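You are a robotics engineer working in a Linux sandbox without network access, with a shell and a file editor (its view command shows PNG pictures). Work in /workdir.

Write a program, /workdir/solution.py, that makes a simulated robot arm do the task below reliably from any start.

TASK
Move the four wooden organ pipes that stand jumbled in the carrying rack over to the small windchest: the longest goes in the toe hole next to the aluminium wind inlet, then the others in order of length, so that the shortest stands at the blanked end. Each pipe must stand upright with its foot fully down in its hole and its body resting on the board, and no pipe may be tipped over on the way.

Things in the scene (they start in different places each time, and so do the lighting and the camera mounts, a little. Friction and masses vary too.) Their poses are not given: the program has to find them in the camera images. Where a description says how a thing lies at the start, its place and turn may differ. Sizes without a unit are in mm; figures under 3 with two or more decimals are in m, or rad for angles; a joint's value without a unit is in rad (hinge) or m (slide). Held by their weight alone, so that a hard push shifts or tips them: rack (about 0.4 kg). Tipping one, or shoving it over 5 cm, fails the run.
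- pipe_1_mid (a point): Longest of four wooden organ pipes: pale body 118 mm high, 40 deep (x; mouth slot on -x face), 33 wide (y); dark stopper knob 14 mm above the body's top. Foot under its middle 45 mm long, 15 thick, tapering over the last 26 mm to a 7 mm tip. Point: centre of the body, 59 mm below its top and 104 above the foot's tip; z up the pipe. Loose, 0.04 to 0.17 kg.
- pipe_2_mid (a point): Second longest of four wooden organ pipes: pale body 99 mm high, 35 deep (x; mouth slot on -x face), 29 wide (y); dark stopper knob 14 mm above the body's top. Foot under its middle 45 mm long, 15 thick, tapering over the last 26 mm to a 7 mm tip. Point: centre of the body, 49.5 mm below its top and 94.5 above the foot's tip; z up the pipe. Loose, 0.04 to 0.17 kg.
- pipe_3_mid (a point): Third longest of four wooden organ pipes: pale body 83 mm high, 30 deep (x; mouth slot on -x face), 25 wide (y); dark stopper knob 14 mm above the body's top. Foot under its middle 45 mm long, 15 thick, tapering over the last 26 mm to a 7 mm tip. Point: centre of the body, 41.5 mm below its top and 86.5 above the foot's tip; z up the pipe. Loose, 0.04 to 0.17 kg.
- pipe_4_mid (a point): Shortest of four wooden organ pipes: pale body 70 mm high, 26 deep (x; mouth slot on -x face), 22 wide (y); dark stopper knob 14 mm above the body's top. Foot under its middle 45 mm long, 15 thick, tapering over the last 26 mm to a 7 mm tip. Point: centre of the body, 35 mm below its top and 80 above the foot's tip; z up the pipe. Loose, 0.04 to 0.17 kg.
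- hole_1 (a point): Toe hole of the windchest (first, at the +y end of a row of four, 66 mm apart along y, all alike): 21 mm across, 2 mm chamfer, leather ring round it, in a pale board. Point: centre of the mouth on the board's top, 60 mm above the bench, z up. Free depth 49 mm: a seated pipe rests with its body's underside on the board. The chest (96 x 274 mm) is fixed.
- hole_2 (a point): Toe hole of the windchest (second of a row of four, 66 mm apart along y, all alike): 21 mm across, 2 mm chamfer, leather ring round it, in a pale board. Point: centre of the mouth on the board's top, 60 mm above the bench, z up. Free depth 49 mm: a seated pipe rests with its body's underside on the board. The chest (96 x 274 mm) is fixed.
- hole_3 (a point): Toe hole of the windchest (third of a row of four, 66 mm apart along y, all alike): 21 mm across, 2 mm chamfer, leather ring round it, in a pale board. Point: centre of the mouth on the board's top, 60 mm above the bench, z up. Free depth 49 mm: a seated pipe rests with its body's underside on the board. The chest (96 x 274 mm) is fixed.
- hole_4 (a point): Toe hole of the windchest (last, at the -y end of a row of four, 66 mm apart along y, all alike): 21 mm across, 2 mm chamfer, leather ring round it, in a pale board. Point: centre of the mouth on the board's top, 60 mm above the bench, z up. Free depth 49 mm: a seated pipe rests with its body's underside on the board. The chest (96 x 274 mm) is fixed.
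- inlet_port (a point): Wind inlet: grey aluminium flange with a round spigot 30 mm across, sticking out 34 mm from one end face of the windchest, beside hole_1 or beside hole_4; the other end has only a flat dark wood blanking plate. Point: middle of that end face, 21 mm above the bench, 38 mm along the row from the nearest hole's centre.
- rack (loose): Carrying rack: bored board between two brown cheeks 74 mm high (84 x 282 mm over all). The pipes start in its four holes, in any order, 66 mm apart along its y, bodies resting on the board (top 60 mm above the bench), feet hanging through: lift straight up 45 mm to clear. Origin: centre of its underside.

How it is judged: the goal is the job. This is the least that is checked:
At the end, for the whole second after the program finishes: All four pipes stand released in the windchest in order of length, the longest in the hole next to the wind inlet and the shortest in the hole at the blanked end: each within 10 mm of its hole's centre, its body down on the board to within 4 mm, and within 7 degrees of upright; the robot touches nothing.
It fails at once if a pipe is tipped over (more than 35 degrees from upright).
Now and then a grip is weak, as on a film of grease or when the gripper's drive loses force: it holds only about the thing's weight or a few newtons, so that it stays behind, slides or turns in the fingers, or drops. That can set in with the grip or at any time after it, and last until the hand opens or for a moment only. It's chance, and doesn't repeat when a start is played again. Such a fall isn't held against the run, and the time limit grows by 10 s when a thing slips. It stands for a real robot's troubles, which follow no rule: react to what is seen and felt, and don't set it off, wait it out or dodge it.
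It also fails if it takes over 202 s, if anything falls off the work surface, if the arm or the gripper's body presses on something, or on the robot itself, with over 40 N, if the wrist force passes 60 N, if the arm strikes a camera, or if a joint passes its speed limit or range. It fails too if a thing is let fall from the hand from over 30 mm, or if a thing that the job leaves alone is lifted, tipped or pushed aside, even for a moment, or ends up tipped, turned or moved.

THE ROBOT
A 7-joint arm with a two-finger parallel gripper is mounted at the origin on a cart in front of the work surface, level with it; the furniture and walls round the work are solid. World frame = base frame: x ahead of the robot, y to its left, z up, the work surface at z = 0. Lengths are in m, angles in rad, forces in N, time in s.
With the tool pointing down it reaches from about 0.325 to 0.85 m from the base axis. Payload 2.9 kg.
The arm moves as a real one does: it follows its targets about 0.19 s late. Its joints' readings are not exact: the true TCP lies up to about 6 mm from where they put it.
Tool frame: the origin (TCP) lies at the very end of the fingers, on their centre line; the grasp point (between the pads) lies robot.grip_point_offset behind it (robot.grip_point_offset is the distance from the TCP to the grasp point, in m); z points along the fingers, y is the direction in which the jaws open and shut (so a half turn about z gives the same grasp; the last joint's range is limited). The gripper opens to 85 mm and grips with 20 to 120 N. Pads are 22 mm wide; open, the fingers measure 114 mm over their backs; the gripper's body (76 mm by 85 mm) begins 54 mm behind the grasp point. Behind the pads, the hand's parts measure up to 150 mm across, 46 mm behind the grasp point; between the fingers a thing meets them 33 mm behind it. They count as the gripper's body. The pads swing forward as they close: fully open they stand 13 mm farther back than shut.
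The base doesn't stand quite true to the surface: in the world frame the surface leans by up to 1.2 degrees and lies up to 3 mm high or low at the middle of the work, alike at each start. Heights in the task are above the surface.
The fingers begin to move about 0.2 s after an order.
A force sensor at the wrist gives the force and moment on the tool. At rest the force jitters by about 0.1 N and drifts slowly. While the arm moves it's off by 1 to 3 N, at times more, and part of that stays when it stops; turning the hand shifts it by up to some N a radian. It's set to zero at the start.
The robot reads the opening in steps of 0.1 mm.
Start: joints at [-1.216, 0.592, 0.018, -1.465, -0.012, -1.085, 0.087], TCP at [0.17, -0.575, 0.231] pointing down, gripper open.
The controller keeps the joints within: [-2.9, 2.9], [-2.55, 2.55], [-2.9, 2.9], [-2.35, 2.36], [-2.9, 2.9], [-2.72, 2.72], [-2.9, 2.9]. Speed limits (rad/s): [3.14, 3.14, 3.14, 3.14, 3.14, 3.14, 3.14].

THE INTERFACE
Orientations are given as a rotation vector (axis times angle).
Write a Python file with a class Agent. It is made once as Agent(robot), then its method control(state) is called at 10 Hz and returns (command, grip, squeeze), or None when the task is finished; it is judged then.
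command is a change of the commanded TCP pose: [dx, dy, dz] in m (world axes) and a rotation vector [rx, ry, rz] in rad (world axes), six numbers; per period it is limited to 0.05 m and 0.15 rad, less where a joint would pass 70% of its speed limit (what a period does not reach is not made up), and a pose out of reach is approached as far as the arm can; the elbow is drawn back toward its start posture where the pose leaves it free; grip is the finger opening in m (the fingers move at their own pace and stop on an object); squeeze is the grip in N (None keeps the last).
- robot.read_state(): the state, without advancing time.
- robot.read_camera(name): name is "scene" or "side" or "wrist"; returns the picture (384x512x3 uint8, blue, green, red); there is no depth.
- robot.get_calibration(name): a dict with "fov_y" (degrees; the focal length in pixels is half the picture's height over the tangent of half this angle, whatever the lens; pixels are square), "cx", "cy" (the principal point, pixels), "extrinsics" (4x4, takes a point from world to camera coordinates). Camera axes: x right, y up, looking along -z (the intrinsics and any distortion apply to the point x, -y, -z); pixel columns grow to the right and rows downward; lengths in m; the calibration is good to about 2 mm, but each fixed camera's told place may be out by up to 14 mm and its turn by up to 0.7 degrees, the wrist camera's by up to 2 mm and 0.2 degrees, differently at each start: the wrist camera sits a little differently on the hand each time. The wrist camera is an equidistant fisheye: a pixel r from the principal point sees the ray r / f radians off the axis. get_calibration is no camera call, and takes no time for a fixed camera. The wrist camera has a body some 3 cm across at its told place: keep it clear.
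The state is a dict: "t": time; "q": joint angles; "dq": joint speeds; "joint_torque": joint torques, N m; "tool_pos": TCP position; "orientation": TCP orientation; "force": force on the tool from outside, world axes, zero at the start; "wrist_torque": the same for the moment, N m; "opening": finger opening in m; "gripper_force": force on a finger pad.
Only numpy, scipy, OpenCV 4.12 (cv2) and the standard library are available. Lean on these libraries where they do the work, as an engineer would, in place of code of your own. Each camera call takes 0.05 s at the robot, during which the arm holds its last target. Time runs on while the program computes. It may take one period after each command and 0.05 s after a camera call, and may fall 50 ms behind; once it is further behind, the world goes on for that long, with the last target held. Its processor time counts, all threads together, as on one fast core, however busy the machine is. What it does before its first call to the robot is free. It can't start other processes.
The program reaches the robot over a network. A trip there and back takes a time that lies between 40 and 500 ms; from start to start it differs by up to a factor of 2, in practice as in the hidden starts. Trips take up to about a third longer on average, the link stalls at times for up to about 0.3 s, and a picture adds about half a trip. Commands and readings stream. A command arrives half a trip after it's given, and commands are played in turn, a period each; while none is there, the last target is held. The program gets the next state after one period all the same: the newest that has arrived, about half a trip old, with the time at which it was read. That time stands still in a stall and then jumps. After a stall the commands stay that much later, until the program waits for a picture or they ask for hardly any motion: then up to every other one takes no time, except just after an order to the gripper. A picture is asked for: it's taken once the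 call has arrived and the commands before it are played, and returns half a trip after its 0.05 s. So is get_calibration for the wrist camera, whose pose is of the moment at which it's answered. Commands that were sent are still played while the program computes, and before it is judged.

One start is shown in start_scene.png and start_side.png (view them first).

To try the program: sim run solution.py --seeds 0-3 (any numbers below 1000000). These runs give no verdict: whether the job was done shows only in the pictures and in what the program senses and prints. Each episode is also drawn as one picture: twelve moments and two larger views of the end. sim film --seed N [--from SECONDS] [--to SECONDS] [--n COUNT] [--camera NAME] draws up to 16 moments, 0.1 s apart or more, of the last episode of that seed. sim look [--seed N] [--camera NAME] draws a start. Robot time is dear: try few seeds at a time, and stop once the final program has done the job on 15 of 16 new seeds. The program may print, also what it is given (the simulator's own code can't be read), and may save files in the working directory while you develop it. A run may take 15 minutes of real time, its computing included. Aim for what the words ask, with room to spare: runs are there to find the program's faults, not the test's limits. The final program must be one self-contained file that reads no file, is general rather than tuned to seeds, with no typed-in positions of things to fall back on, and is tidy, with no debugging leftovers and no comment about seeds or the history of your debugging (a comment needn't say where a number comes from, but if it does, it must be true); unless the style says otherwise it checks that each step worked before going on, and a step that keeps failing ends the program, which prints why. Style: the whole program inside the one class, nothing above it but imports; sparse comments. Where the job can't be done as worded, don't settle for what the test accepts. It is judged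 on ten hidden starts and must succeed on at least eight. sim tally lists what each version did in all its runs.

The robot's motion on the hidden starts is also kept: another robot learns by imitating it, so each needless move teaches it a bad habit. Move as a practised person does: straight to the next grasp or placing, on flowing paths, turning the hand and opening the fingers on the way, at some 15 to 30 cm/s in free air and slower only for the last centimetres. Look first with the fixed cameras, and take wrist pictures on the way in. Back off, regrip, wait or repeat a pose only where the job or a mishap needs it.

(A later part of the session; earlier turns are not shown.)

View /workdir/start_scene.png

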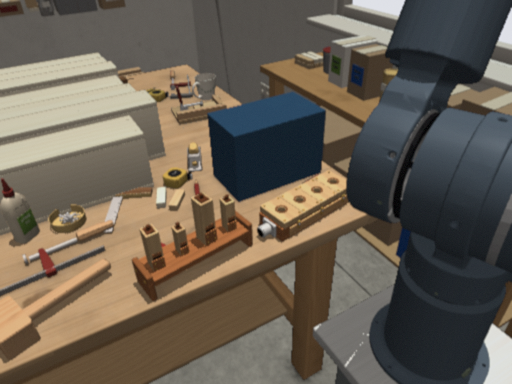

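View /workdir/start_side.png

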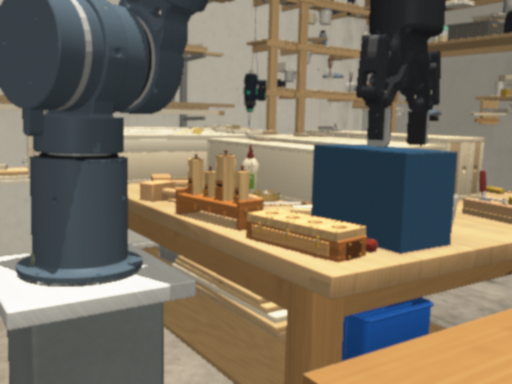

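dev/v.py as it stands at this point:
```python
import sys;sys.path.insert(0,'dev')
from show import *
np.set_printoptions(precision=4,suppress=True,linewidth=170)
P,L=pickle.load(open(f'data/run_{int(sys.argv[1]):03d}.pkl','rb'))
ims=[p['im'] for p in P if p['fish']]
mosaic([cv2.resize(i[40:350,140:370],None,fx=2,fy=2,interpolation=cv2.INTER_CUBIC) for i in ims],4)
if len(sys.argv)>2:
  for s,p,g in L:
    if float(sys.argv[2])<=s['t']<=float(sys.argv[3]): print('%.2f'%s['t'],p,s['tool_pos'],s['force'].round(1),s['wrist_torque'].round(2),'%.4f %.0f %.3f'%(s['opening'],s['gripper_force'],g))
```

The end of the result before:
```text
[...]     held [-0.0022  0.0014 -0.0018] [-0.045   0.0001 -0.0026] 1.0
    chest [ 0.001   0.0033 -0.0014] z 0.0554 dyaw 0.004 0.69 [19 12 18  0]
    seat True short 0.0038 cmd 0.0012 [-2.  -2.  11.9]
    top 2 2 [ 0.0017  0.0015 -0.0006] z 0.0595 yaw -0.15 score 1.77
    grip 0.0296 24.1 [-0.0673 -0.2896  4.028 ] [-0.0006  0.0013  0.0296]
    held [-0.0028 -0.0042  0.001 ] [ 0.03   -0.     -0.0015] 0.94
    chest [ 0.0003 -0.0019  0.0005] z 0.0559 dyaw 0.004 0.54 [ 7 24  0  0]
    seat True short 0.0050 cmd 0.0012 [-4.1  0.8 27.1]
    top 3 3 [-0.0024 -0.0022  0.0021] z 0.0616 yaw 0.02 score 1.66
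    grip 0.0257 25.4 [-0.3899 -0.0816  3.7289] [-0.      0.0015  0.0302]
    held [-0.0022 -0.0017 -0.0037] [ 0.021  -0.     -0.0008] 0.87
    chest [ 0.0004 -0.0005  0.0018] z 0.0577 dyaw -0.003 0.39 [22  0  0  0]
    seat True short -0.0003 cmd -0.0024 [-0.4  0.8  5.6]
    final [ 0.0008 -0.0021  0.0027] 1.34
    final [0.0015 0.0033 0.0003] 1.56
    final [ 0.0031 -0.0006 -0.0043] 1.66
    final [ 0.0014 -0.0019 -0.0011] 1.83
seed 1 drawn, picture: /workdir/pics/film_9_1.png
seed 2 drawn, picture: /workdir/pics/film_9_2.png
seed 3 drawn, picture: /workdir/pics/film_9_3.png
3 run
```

```bash
cd /workdir; python3 dev/v.py 2 9.6 22.5 | cut -c1-130
```

View /workdir/m1.png

```text
9.65 [ 0.4778 -0.101   0.2757] [0.4861 0.0169 0.2614] [-1.1 -1.1 -1.4] [-0.    0.   -0.02] 0.0397 22 0.000
9.74 [ 0.477  -0.122   0.2785] [ 0.4828 -0.006   0.2631] [-0.8 -0.9 -0.7] [-0.01 -0.01 -0.01] 0.0397 22 0.000
9.83 [ 0.4764 -0.136   0.2804] [ 0.4788 -0.0287  0.2644] [-1.9 -0.9 -1.7] [-0.01  0.1  -0.02] 0.0397 22 0.000
9.93 [ 0.4761 -0.1427  0.2814] [ 0.4782 -0.0531  0.2683] [-1.2 -0.5 -1.8] [ 0.    0.02 -0.03] 0.0397 22 0.000
10.05 [ 0.4761 -0.1438  0.2815] [ 0.4777 -0.0816  0.2739] [-0.6 -0.6 -0.8] [-0.03  0.02 -0.02] 0.0397 22 0.000
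10.13 [ 0.4761 -0.1438  0.2815] [ 0.4772 -0.1008  0.2783] [-1.2 -1.4 -1.2] [-0.05  0.01 -0.02] 0.0397 22 0.000
10.25 [ 0.4761 -0.1438  0.2815] [ 0.4766 -0.1227  0.2832] [-1.4 -1.7 -0.5] [-0.09  0.01 -0.03] 0.0397 22 0.000
10.35 [ 0.4762 -0.1439  0.2803] [ 0.4757 -0.1346  0.2843] [-1.5 -1.7 -0.9] [-0.06  0.01 -0.02] 0.0397 22 0.000
10.78 [ 0.4772 -0.1447  0.2737] [ 0.4745 -0.1439  0.2821] [-1.7 -0.6 -1.6] [ 0.02  0.   -0.03] 0.0397 22 0.000
10.86 [ 0.4789 -0.1462  0.2614] [ 0.4747 -0.1436  0.2821] [-1.6 -0.7 -1.4] [ 0.01  0.01 -0.02] 0.0397 22 0.000
10.97 [ 0.4808 -0.1479  0.2473] [ 0.4748 -0.1436  0.2821] [-1.6 -0.9 -1.3] [ 0.    0.02 -0.02] 0.0397 22 0.000
11.08 [ 0.4828 -0.1496  0.2333] [ 0.475  -0.1434  0.2816] [-2.  -0.8 -0.6] [-0.   -0.   -0.02] 0.0397 22 0.000
11.18 [ 0.4844 -0.151   0.2197] [ 0.4753 -0.1433  0.2788] [-3.2  0.1 -1. ] [ 0.1   0.16 -0.02] 0.0397 22 0.000
11.27 [ 0.4852 -0.1516  0.2073] [ 0.4797 -0.1456  0.2729] [-0.7 -1.1 -0.1] [-0.03 -0.09 -0.02] 0.0397 22 0.000
11.37 [ 0.4853 -0.1517  0.1974] [ 0.4799 -0.1469  0.2589] [-1.5 -0.4 -0.9] [ 0.01  0.03 -0.02] 0.0397 22 0.000
11.47 [ 0.4853 -0.1517  0.1901] [ 0.4805 -0.1484  0.2429] [-1.6 -1.  -2. ] [ 0.01  0.02 -0.02] 0.0397 22 0.000
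11.57 [ 0.4853 -0.1517  0.1843] [ 0.4824 -0.1499  0.2291] [-1.8 -0.9 -1.4] [ 0.   -0.   -0.02] 0.0397 22 0.000
11.67 [ 0.4853 -0.1517  0.1785] [ 0.4835 -0.1509  0.217 ] [-2.1 -1.4 -1.8] [ 0.02 -0.01 -0.02] 0.0397 22 0.000
11.78 [ 0.4853 -0.1517  0.1728] [ 0.4839 -0.1519  0.2035] [-1.3 -0.7 -2. ] [ 0.    0.   -0.02] 0.0397 22 0.000
11.88 [ 0.4853 -0.1517  0.1671] [ 0.4838 -0.1523  0.1956] [-2.1 -0.7 -1.3] [ 0.01  0.01 -0.02] 0.0397 22 0.000
11.97 [ 0.4853 -0.1517  0.1614] [ 0.484  -0.1528  0.1892] [-1.6 -1.4 -1.2] [ 0.02  0.01 -0.02] 0.0397 22 0.000
12.08 [ 0.4853 -0.1517  0.1561] [ 0.4843 -0.1531  0.1831] [-1.4 -0.8 -1.8] [ 0.02  0.01 -0.01] 0.0397 22 0.000
12.18 [ 0.4853 -0.1517  0.152 ] [ 0.4843 -0.1534  0.1774] [-1.8 -0.6 -1.2] [ 0.03  0.01 -0.02] 0.0397 22 0.000
12.28 [ 0.4853 -0.1517  0.1494] [ 0.4843 -0.153   0.1717] [-1.7 -0.7 -1.4] [ 0.02  0.01 -0.02] 0.0397 22 0.000
12.37 [ 0.4853 -0.1517  0.148 ] [ 0.4843 -0.1526  0.1668] [-1.8 -0.9 -1.6] [ 0.03  0.01 -0.02] 0.0397 22 0.000
12.47 [ 0.4857 -0.154   0.1638] [ 0.4857 -0.154   0.1638] [-5.7  2.  44.9] [ 0.65  1.21 -0.05] 0.0397 28 0.000
12.57 [ 0.4857 -0.154   0.1649] [ 0.4862 -0.1543  0.1597] [-0.   0.2  0.3] [ 0.39 -0.27 -0.02] 0.0397 27 0.000
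12.68 [ 0.4857 -0.154   0.1704] [ 0.4839 -0.152   0.1523] [-2.2  0.2 -0.6] [ 0.23  0.07 -0.02] 0.0397 27 0.000
12.78 [ 0.4857 -0.154   0.1807] [ 0.4835 -0.152   0.1493] [-1.6  0.6 -2.3] [ 0.43 -0.08 -0.03] 0.0397 27 0.000
12.88 [ 0.4857 -0.154   0.1924] [ 0.4839 -0.1529  0.1504] [ 0.2  1.1 -0.9] [ 0.69 -0.33 -0.03] 0.0397 26 0.000
12.98 [ 0.4857 -0.154   0.204 ] [ 0.4812 -0.1529  0.1548] [ 1.2 -1.2 -1.8] [ 0.1  -0.76 -0.01] 0.0397 22 0.000
13.07 [ 0.4857 -0.154   0.2157] [ 0.4815 -0.1528  0.1617] [-1.7 -0.4 -1.6] [ 0.01 -0.01 -0.03] 0.0397 22 0.000
13.18 [ 0.4857 -0.154   0.2273] [ 0.4825 -0.1527  0.1708] [-1.7 -0.1 -1.5] [ 0.02 -0.   -0.02] 0.0397 22 0.000
13.28 [ 0.4857 -0.154   0.239 ] [ 0.4836 -0.1536  0.1822] [-1.4 -0.5 -1.6] [-0.    0.02 -0.02] 0.0397 22 0.000
13.38 [ 0.4857 -0.154   0.2507] [ 0.4844 -0.154   0.1954] [-1.8 -0.3 -1.7] [ 0.02 -0.01 -0.02] 0.0397 22 0.000
13.47 [ 0.4857 -0.154   0.2623] [ 0.4846 -0.1543  0.2064] [-2.2 -1.1 -1.3] [ 0.02  0.02 -0.03] 0.0397 22 0.000
13.57 [ 0.4857 -0.154   0.2726] [ 0.4845 -0.1545  0.2181] [-1.9 -1.  -1.3] [ 0.02  0.01 -0.03] 0.0397 22 0.000
13.67 [ 0.4857 -0.154   0.2782] [ 0.4844 -0.1547  0.2287] [-1.1 -0.6 -1.5] [ 0.03  0.01 -0.01] 0.0397 22 0.000
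13.78 [ 0.4857 -0.154   0.2793] [ 0.4842 -0.1551  0.2423] [-1.8 -1.  -1.3] [ 0.03  0.01 -0.03] 0.0397 22 0.000
13.88 [ 0.4857 -0.154   0.2793] [ 0.484  -0.1554  0.254 ] [-1.4 -1.3 -1.3] [ 0.01  0.01 -0.02] 0.0397 22 0.000
13.98 [ 0.4857 -0.154   0.2793] [ 0.4839 -0.1557  0.2652] [-1.8 -0.5 -0.7] [ 0.03  0.02 -0.03] 0.0397 22 0.000
14.07 [ 0.4856 -0.154   0.2778] [ 0.4842 -0.1557  0.2734] [-1.8 -1.  -0.7] [-0.01  0.03 -0.02] 0.0397 22 0.000
14.52 [ 0.4855 -0.1537  0.2704] [ 0.4846 -0.1532  0.279 ] [-1.8 -0.3 -1.5] [ 0.04 -0.01 -0.03] 0.0397 22 0.000
14.62 [ 0.4852 -0.1533  0.257 ] [ 0.4843 -0.154   0.279 ] [-1.7 -0.7 -1.5] [ 0.02  0.02 -0.03] 0.0397 22 0.000
14.72 [ 0.4848 -0.1528  0.2421] [ 0.4842 -0.1543  0.279 ] [-1.8 -0.7 -1.4] [ 0.01  0.01 -0.03] 0.0397 22 0.000
14.82 [ 0.4845 -0.1524  0.2273] [ 0.4843 -0.1542  0.279 ] [-1.7 -0.8 -1.3] [ 0.02  0.   -0.02] 0.0397 22 0.000
14.93 [ 0.4843 -0.1521  0.2135] [ 0.4853 -0.1554  0.2788] [-1.8 -1.2 -0.4] [ 0.    0.02 -0.03] 0.0397 22 0.000
15.01 [ 0.4842 -0.152   0.2016] [ 0.4877 -0.1563  0.2742] [-1.3 -1.3  0.6] [ 0.02 -0.05 -0.02] 0.0397 22 0.000
15.12 [ 0.4842 -0.152   0.1928] [ 0.4858 -0.1554  0.2571] [-2.3 -0.8 -1.7] [ 0.05  0.06 -0.02] 0.0397 22 0.000
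15.22 [ 0.4842 -0.152   0.1863] [ 0.4859 -0.1542  0.2419] [-1.8 -0.9 -1.7] [ 0.02  0.01 -0.03] 0.0397 22 0.000
15.32 [ 0.4842 -0.152   0.1804] [ 0.4861 -0.153   0.2273] [-1.6 -0.7 -2. ] [ 0.05  0.02 -0.01] 0.0397 22 0.000
15.43 [ 0.4842 -0.152   0.1744] [ 0.4861 -0.1526  0.2143] [-1.6 -1.1 -1. ] [ 0.05  0.03 -0.03] 0.0397 22 0.000
15.53 [ 0.4842 -0.152   0.1684] [ 0.4857 -0.1532  0.2032] [-1.9 -0.3 -1.3] [ 0.04  0.   -0.03] 0.0397 22 0.000
15.62 [ 0.4842 -0.152   0.1624] [ 0.4843 -0.1539  0.1936] [-2.2 -0.8 -1.7] [ 0.03  0.04 -0.04] 0.0397 23 0.000
15.72 [ 0.4842 -0.152   0.1568] [ 0.4838 -0.1539  0.186 ] [-1.8 -0.7 -1.6] [ 0.05  0.02 -0.03] 0.0397 23 0.000
15.82 [ 0.4842 -0.152   0.1523] [ 0.4838 -0.1535  0.1794] [-1.7 -0.4 -1.6] [ 0.04 -0.   -0.02] 0.0397 23 0.000
15.93 [ 0.4842 -0.152   0.1494] [ 0.4836 -0.1529  0.173 ] [-1.6 -0.4 -1.3] [ 0.05  0.01 -0.02] 0.0397 23 0.000
16.00 [ 0.4842 -0.152   0.1479] [ 0.4834 -0.1528  0.1683] [-1.6 -1.2 -1.1] [ 0.03  0.01 -0.02] 0.0397 23 0.000
16.12 [ 0.4838 -0.1538  0.1638] [ 0.4838 -0.1538  0.1638] [-6.2  3.1 46.4] [ 0.75  1.77 -0.09] 0.0397 30 0.000
16.23 [ 0.4838 -0.1538  0.1649] [ 0.4845 -0.153   0.1575] [-3.  -0.4 -2.4] [ 0.08  0.11 -0.03] 0.0397 27 0.000
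16.32 [ 0.4838 -0.1538  0.1705] [ 0.4826 -0.1529  0.1525] [-1.9  0.9  0.6] [ 0.69  0.02 -0.03] 0.0397 27 0.000
16.43 [ 0.4838 -0.1538  0.1807] [ 0.4823 -0.1521  0.1495] [-0.8  1.3 -3.1] [ 0.67 -0.21 -0.02] 0.0397 27 0.000
16.52 [ 0.4838 -0.1538  0.1924] [ 0.4824 -0.1523  0.1509] [ 0.   0.7 -1.7] [ 0.59 -0.33 -0.01] 0.0397 27 0.000
16.62 [ 0.4838 -0.1538  0.204 ] [ 0.4806 -0.1518  0.1565] [ 1.9 -1.1 -1.9] [-0.01 -1.11  0.  ] 0.0397 22 0.000
16.72 [ 0.4838 -0.1538  0.2156] [ 0.4809 -0.1514  0.1633] [-0.3 -1.2 -2. ] [-0.18 -0.43 -0.01] 0.0397 22 0.000
16.82 [ 0.4838 -0.1538  0.2273] [ 0.4809 -0.1507  0.1732] [-1.9 -0.4 -2.2] [ 0.05  0.02 -0.02] 0.0397 22 0.000
16.90 [ 0.4838 -0.1538  0.2389] [ 0.4819 -0.1509  0.1817] [-1.2 -0.5 -1.8] [ 0.07  0.01 -0.01] 0.0397 22 0.000
17.02 [ 0.4838 -0.1538  0.2505] [ 0.4825 -0.1531  0.1974] [-1.7 -0.9 -1. ] [ 0.01  0.01 -0.02] 0.0397 22 0.000
17.12 [ 0.4838 -0.1538  0.2622] [ 0.4827 -0.1535  0.2094] [-1.7 -0.4 -1.3] [ 0.04  0.01 -0.04] 0.0397 22 0.000
17.23 [ 0.4838 -0.1538  0.2725] [ 0.4826 -0.1538  0.221 ] [-1.7 -0.5 -2.1] [ 0.04  0.02 -0.03] 0.0397 22 0.000
17.32 [ 0.4838 -0.1538  0.278 ] [ 0.4825 -0.1541  0.2315] [-1.5 -1.  -1.9] [ 0.04  0.01 -0.02] 0.0397 22 0.000
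17.43 [ 0.4838 -0.1538  0.2791] [ 0.4824 -0.1543  0.2441] [-2.  -0.9 -1.9] [ 0.05  0.01 -0.02] 0.0397 22 0.000
17.52 [ 0.4838 -0.1538  0.2791] [ 0.4823 -0.1546  0.2558] [-1.4 -0.6 -1.2] [ 0.04  0.01 -0.03] 0.0397 22 0.000
17.62 [ 0.4838 -0.1538  0.2791] [ 0.4823 -0.1549  0.2659] [-2.  -0.4 -1.2] [ 0.04  0.01 -0.03] 0.0397 22 0.000
17.72 [ 0.4839 -0.1537  0.2777] [ 0.4824 -0.1552  0.2744] [-1.4 -0.2 -0.9] [ 0.03  0.01 -0.02] 0.0397 22 0.000
18.15 [ 0.484  -0.1533  0.2702] [ 0.4822 -0.1545  0.2789] [-1.7 -0.6 -1.4] [ 0.04  0.01 -0.02] 0.0397 22 0.000
18.25 [ 0.4843 -0.1525  0.2568] [ 0.4823 -0.1544  0.279 ] [-1.6 -0.8 -1.1] [ 0.05  0.01 -0.01] 0.0397 22 0.000
18.34 [ 0.4847 -0.1516  0.2419] [ 0.4824 -0.1543  0.279 ] [-1.6 -0.6 -1.3] [ 0.04  0.01 -0.03] 0.0397 22 0.000
18.43 [ 0.485  -0.1508  0.2271] [ 0.4824 -0.1542  0.279 ] [-1.8 -0.8 -1.4] [ 0.04  0.   -0.03] 0.0397 22 0.000
18.55 [ 0.4852 -0.1503  0.2132] [ 0.4838 -0.1545  0.2787] [-2.3 -0.6 -0.2] [ 0.05  0.05 -0.03] 0.0397 22 0.000
18.64 [ 0.4853 -0.1501  0.2013] [ 0.4869 -0.1555  0.2726] [-1. -1.  1.] [ 0.02 -0.06 -0.02] 0.0397 22 0.000
18.75 [ 0.4853 -0.1501  0.1925] [ 0.4844 -0.1556  0.2549] [-2.3 -0.7 -0.8] [ 0.07  0.06 -0.03] 0.0397 22 0.000
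18.85 [ 0.4853 -0.1501  0.186 ] [ 0.4843 -0.1558  0.2395] [-1.5 -0.3 -1. ] [ 0.03  0.03 -0.02] 0.0397 22 0.000
18.95 [ 0.4853 -0.1501  0.18  ] [ 0.4848 -0.1554  0.2253] [-1.4 -0.5 -1.6] [ 0.05  0.02 -0.02] 0.0397 22 0.000
19.04 [ 0.4853 -0.1501  0.174 ] [ 0.4849 -0.1555  0.2136] [-2.1 -0.8 -1.5] [ 0.05  0.01 -0.03] 0.0397 22 0.000
19.14 [ 0.4853 -0.1501  0.168 ] [ 0.485  -0.1548  0.2022] [-1.6 -1.5 -1.5] [ 0.02  0.   -0.03] 0.0397 22 0.000
19.25 [ 0.4853 -0.1501  0.1621] [ 0.4845 -0.1524  0.1919] [-1.3 -0.7 -1.3] [ 0.07  0.02 -0.03] 0.0397 22 0.000
19.35 [ 0.4853 -0.1501  0.1564] [ 0.4847 -0.1514  0.1853] [-1.7 -0.5 -1.5] [ 0.05  0.01 -0.02] 0.0397 22 0.000
19.45 [ 0.4853 -0.1501  0.1519] [ 0.4849 -0.1507  0.1792] [-1.6 -1.  -1. ] [ 0.05  0.01 -0.01] 0.0397 22 0.000
19.55 [ 0.4853 -0.1501  0.1489] [ 0.4847 -0.1504  0.173 ] [-1.7 -0.6 -1.4] [ 0.05  0.01 -0.03] 0.0397 22 0.000
19.65 [ 0.4853 -0.1501  0.1475] [ 0.4845 -0.1503  0.1667] [-2.  -0.7 -1.2] [ 0.04  0.   -0.02] 0.0397 22 0.000
19.75 [ 0.4853 -0.1501  0.1472] [ 0.4844 -0.1502  0.1607] [-1.8 -1.1 -1.3] [ 0.05  0.01 -0.02] 0.0397 22 0.000
19.83 [ 0.4853 -0.1501  0.1472] [ 0.4842 -0.1502  0.1562] [-1.4 -0.8 -1.5] [ 0.05  0.   -0.02] 0.0397 22 0.000
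19.94 [ 0.4853 -0.1501  0.1468] [ 0.4841 -0.1501  0.1518] [-1.7 -0.7 -1.5] [ 0.05  0.01 -0.02] 0.0397 22 0.000
20.05 [ 0.4853 -0.1501  0.1464] [ 0.4841 -0.15    0.1491] [-1.9 -0.3 -1.3] [ 0.13 -0.   -0.03] 0.0397 22 0.000
20.15 [ 0.4853 -0.1501  0.146 ] [ 0.4842 -0.15    0.1481] [-1.9 -0.3 -1.2] [ 0.17  0.02 -0.02] 0.0397 22 0.000
20.24 [ 0.4853 -0.1501  0.1456] [ 0.4844 -0.15    0.1479] [-1.8 -0.3 -1.2] [ 0.15  0.03 -0.02] 0.0397 22 0.000
20.35 [ 0.4853 -0.1501  0.1452] [ 0.4845 -0.1499  0.1477] [-1.6 -0.4 -1.1] [ 0.15  0.01 -0.02] 0.0397 22 0.000
20.43 [ 0.4853 -0.1501  0.1448] [ 0.4846 -0.1499  0.1473] [-1.7 -0.2 -1.3] [ 0.15 -0.01 -0.02] 0.0397 22 0.000
20.54 [ 0.4853 -0.1501  0.1444] [ 0.4845 -0.1498  0.1467] [-1.6 -0.2 -1. ] [ 0.16 -0.01 -0.02] 0.0397 22 0.000
20.65 [ 0.4853 -0.1501  0.144 ] [ 0.4844 -0.1498  0.1461] [-1.7 -0.4 -1.2] [ 0.17  0.01 -0.03] 0.0397 22 0.000
20.75 [ 0.4853 -0.1501  0.1436] [ 0.4844 -0.1497  0.1456] [-1.7 -0.5 -1.1] [ 0.15 -0.   -0.02] 0.0397 22 0.000
20.85 [ 0.4853 -0.1501  0.1432] [ 0.4845 -0.1497  0.1452] [-1.8 -0.4 -1.1] [ 0.16  0.   -0.01] 0.0397 22 0.000
20.94 [ 0.4853 -0.1501  0.1428] [ 0.4845 -0.1496  0.1448] [-1.7 -0.4 -1.2] [ 0.17  0.   -0.02] 0.0397 22 0.000
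21.04 [ 0.4853 -0.1501  0.1424] [ 0.4844 -0.1498  0.1444] [-1.6  0.4 -0.7] [ 0.4  -0.08 -0.02] 0.0397 22 0.000
21.14 [ 0.4853 -0.1501  0.142 ] [ 0.4843 -0.1503  0.1443] [-1.6  1.4  2.7] [ 0.8   0.01 -0.03] 0.0397 23 0.000
21.25 [ 0.4853 -0.1501  0.1443] [ 0.4843 -0.1506  0.1443] [-2.1  1.8  7.6] [ 0.92  0.24 -0.04] 0.0397 23 0.064
21.34 [ 0.4853 -0.1501  0.1443] [ 0.4843 -0.151   0.1442] [-2.9  1.7 11.6] [ 0.8   0.42 -0.05] 0.0397 24 0.064
21.44 [ 0.4853 -0.1501  0.1443] [ 0.4843 -0.1512  0.1441] [-3.4  2.8 15.7] [ 1.02  0.71 -0.07] 0.0397 25 0.064
21.55 [ 0.4853 -0.1501  0.1443] [ 0.4843 -0.1512  0.1441] [-3.8  4.3 19.4] [ 1.26  0.88 -0.09] 0.0397 25 0.064
21.65 [ 0.4853 -0.1501  0.1443] [ 0.4844 -0.1514  0.1441] [-3.9  1.3  1.8] [ 0.21  0.2  -0.01] 0.0402 1 0.064
21.74 [ 0.4853 -0.1501  0.1454] [ 0.4836 -0.1516  0.1432] [-2.3 -0.9 -0.2] [ 0.02  0.04 -0.03] 0.0529 0 0.064
21.85 [ 0.4853 -0.1501  0.1527] [ 0.4839 -0.1516  0.1435] [-1.6 -0.7  0.4] [ 0.04  0.01 -0.03] 0.0640 0 0.064
21.95 [ 0.4853 -0.1501  0.1677] [ 0.484  -0.1513  0.1435] [-1.5 -0.5  0.3] [ 0.04  0.   -0.02] 0.0640 0 0.064
22.04 [ 0.4853 -0.1474  0.188 ] [ 0.4837 -0.1514  0.1433] [-1.7 -0.7 -0. ] [ 0.03  0.01 -0.03] 0.0640 0 0.064
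22.14 [ 0.4854 -0.1373  0.205 ] [ 0.4839 -0.1512  0.1436] [-1.6 -0.5  0.2] [ 0.03  0.02 -0.03] 0.0640 0 0.064
22.23 [ 0.4855 -0.1194  0.2143] [ 0.4823 -0.1502  0.1437] [-0.3 -0.8 -0.4] [ 0.02 -0.07 -0.01] 0.0640 0 0.064
22.35 [ 0.4856 -0.0943  0.2166] [ 0.4777 -0.1486  0.1529] [-2.4 -1.2 -0.7] [ 0.03  0.04 -0.02] 0.0640 0 0.064
22.44 [ 0.4858 -0.067   0.2164] [ 0.4806 -0.1473  0.1697] [-0.6 -1.4  0.6] [-0.01 -0.03 -0.02] 0.0640 0 0.064
```

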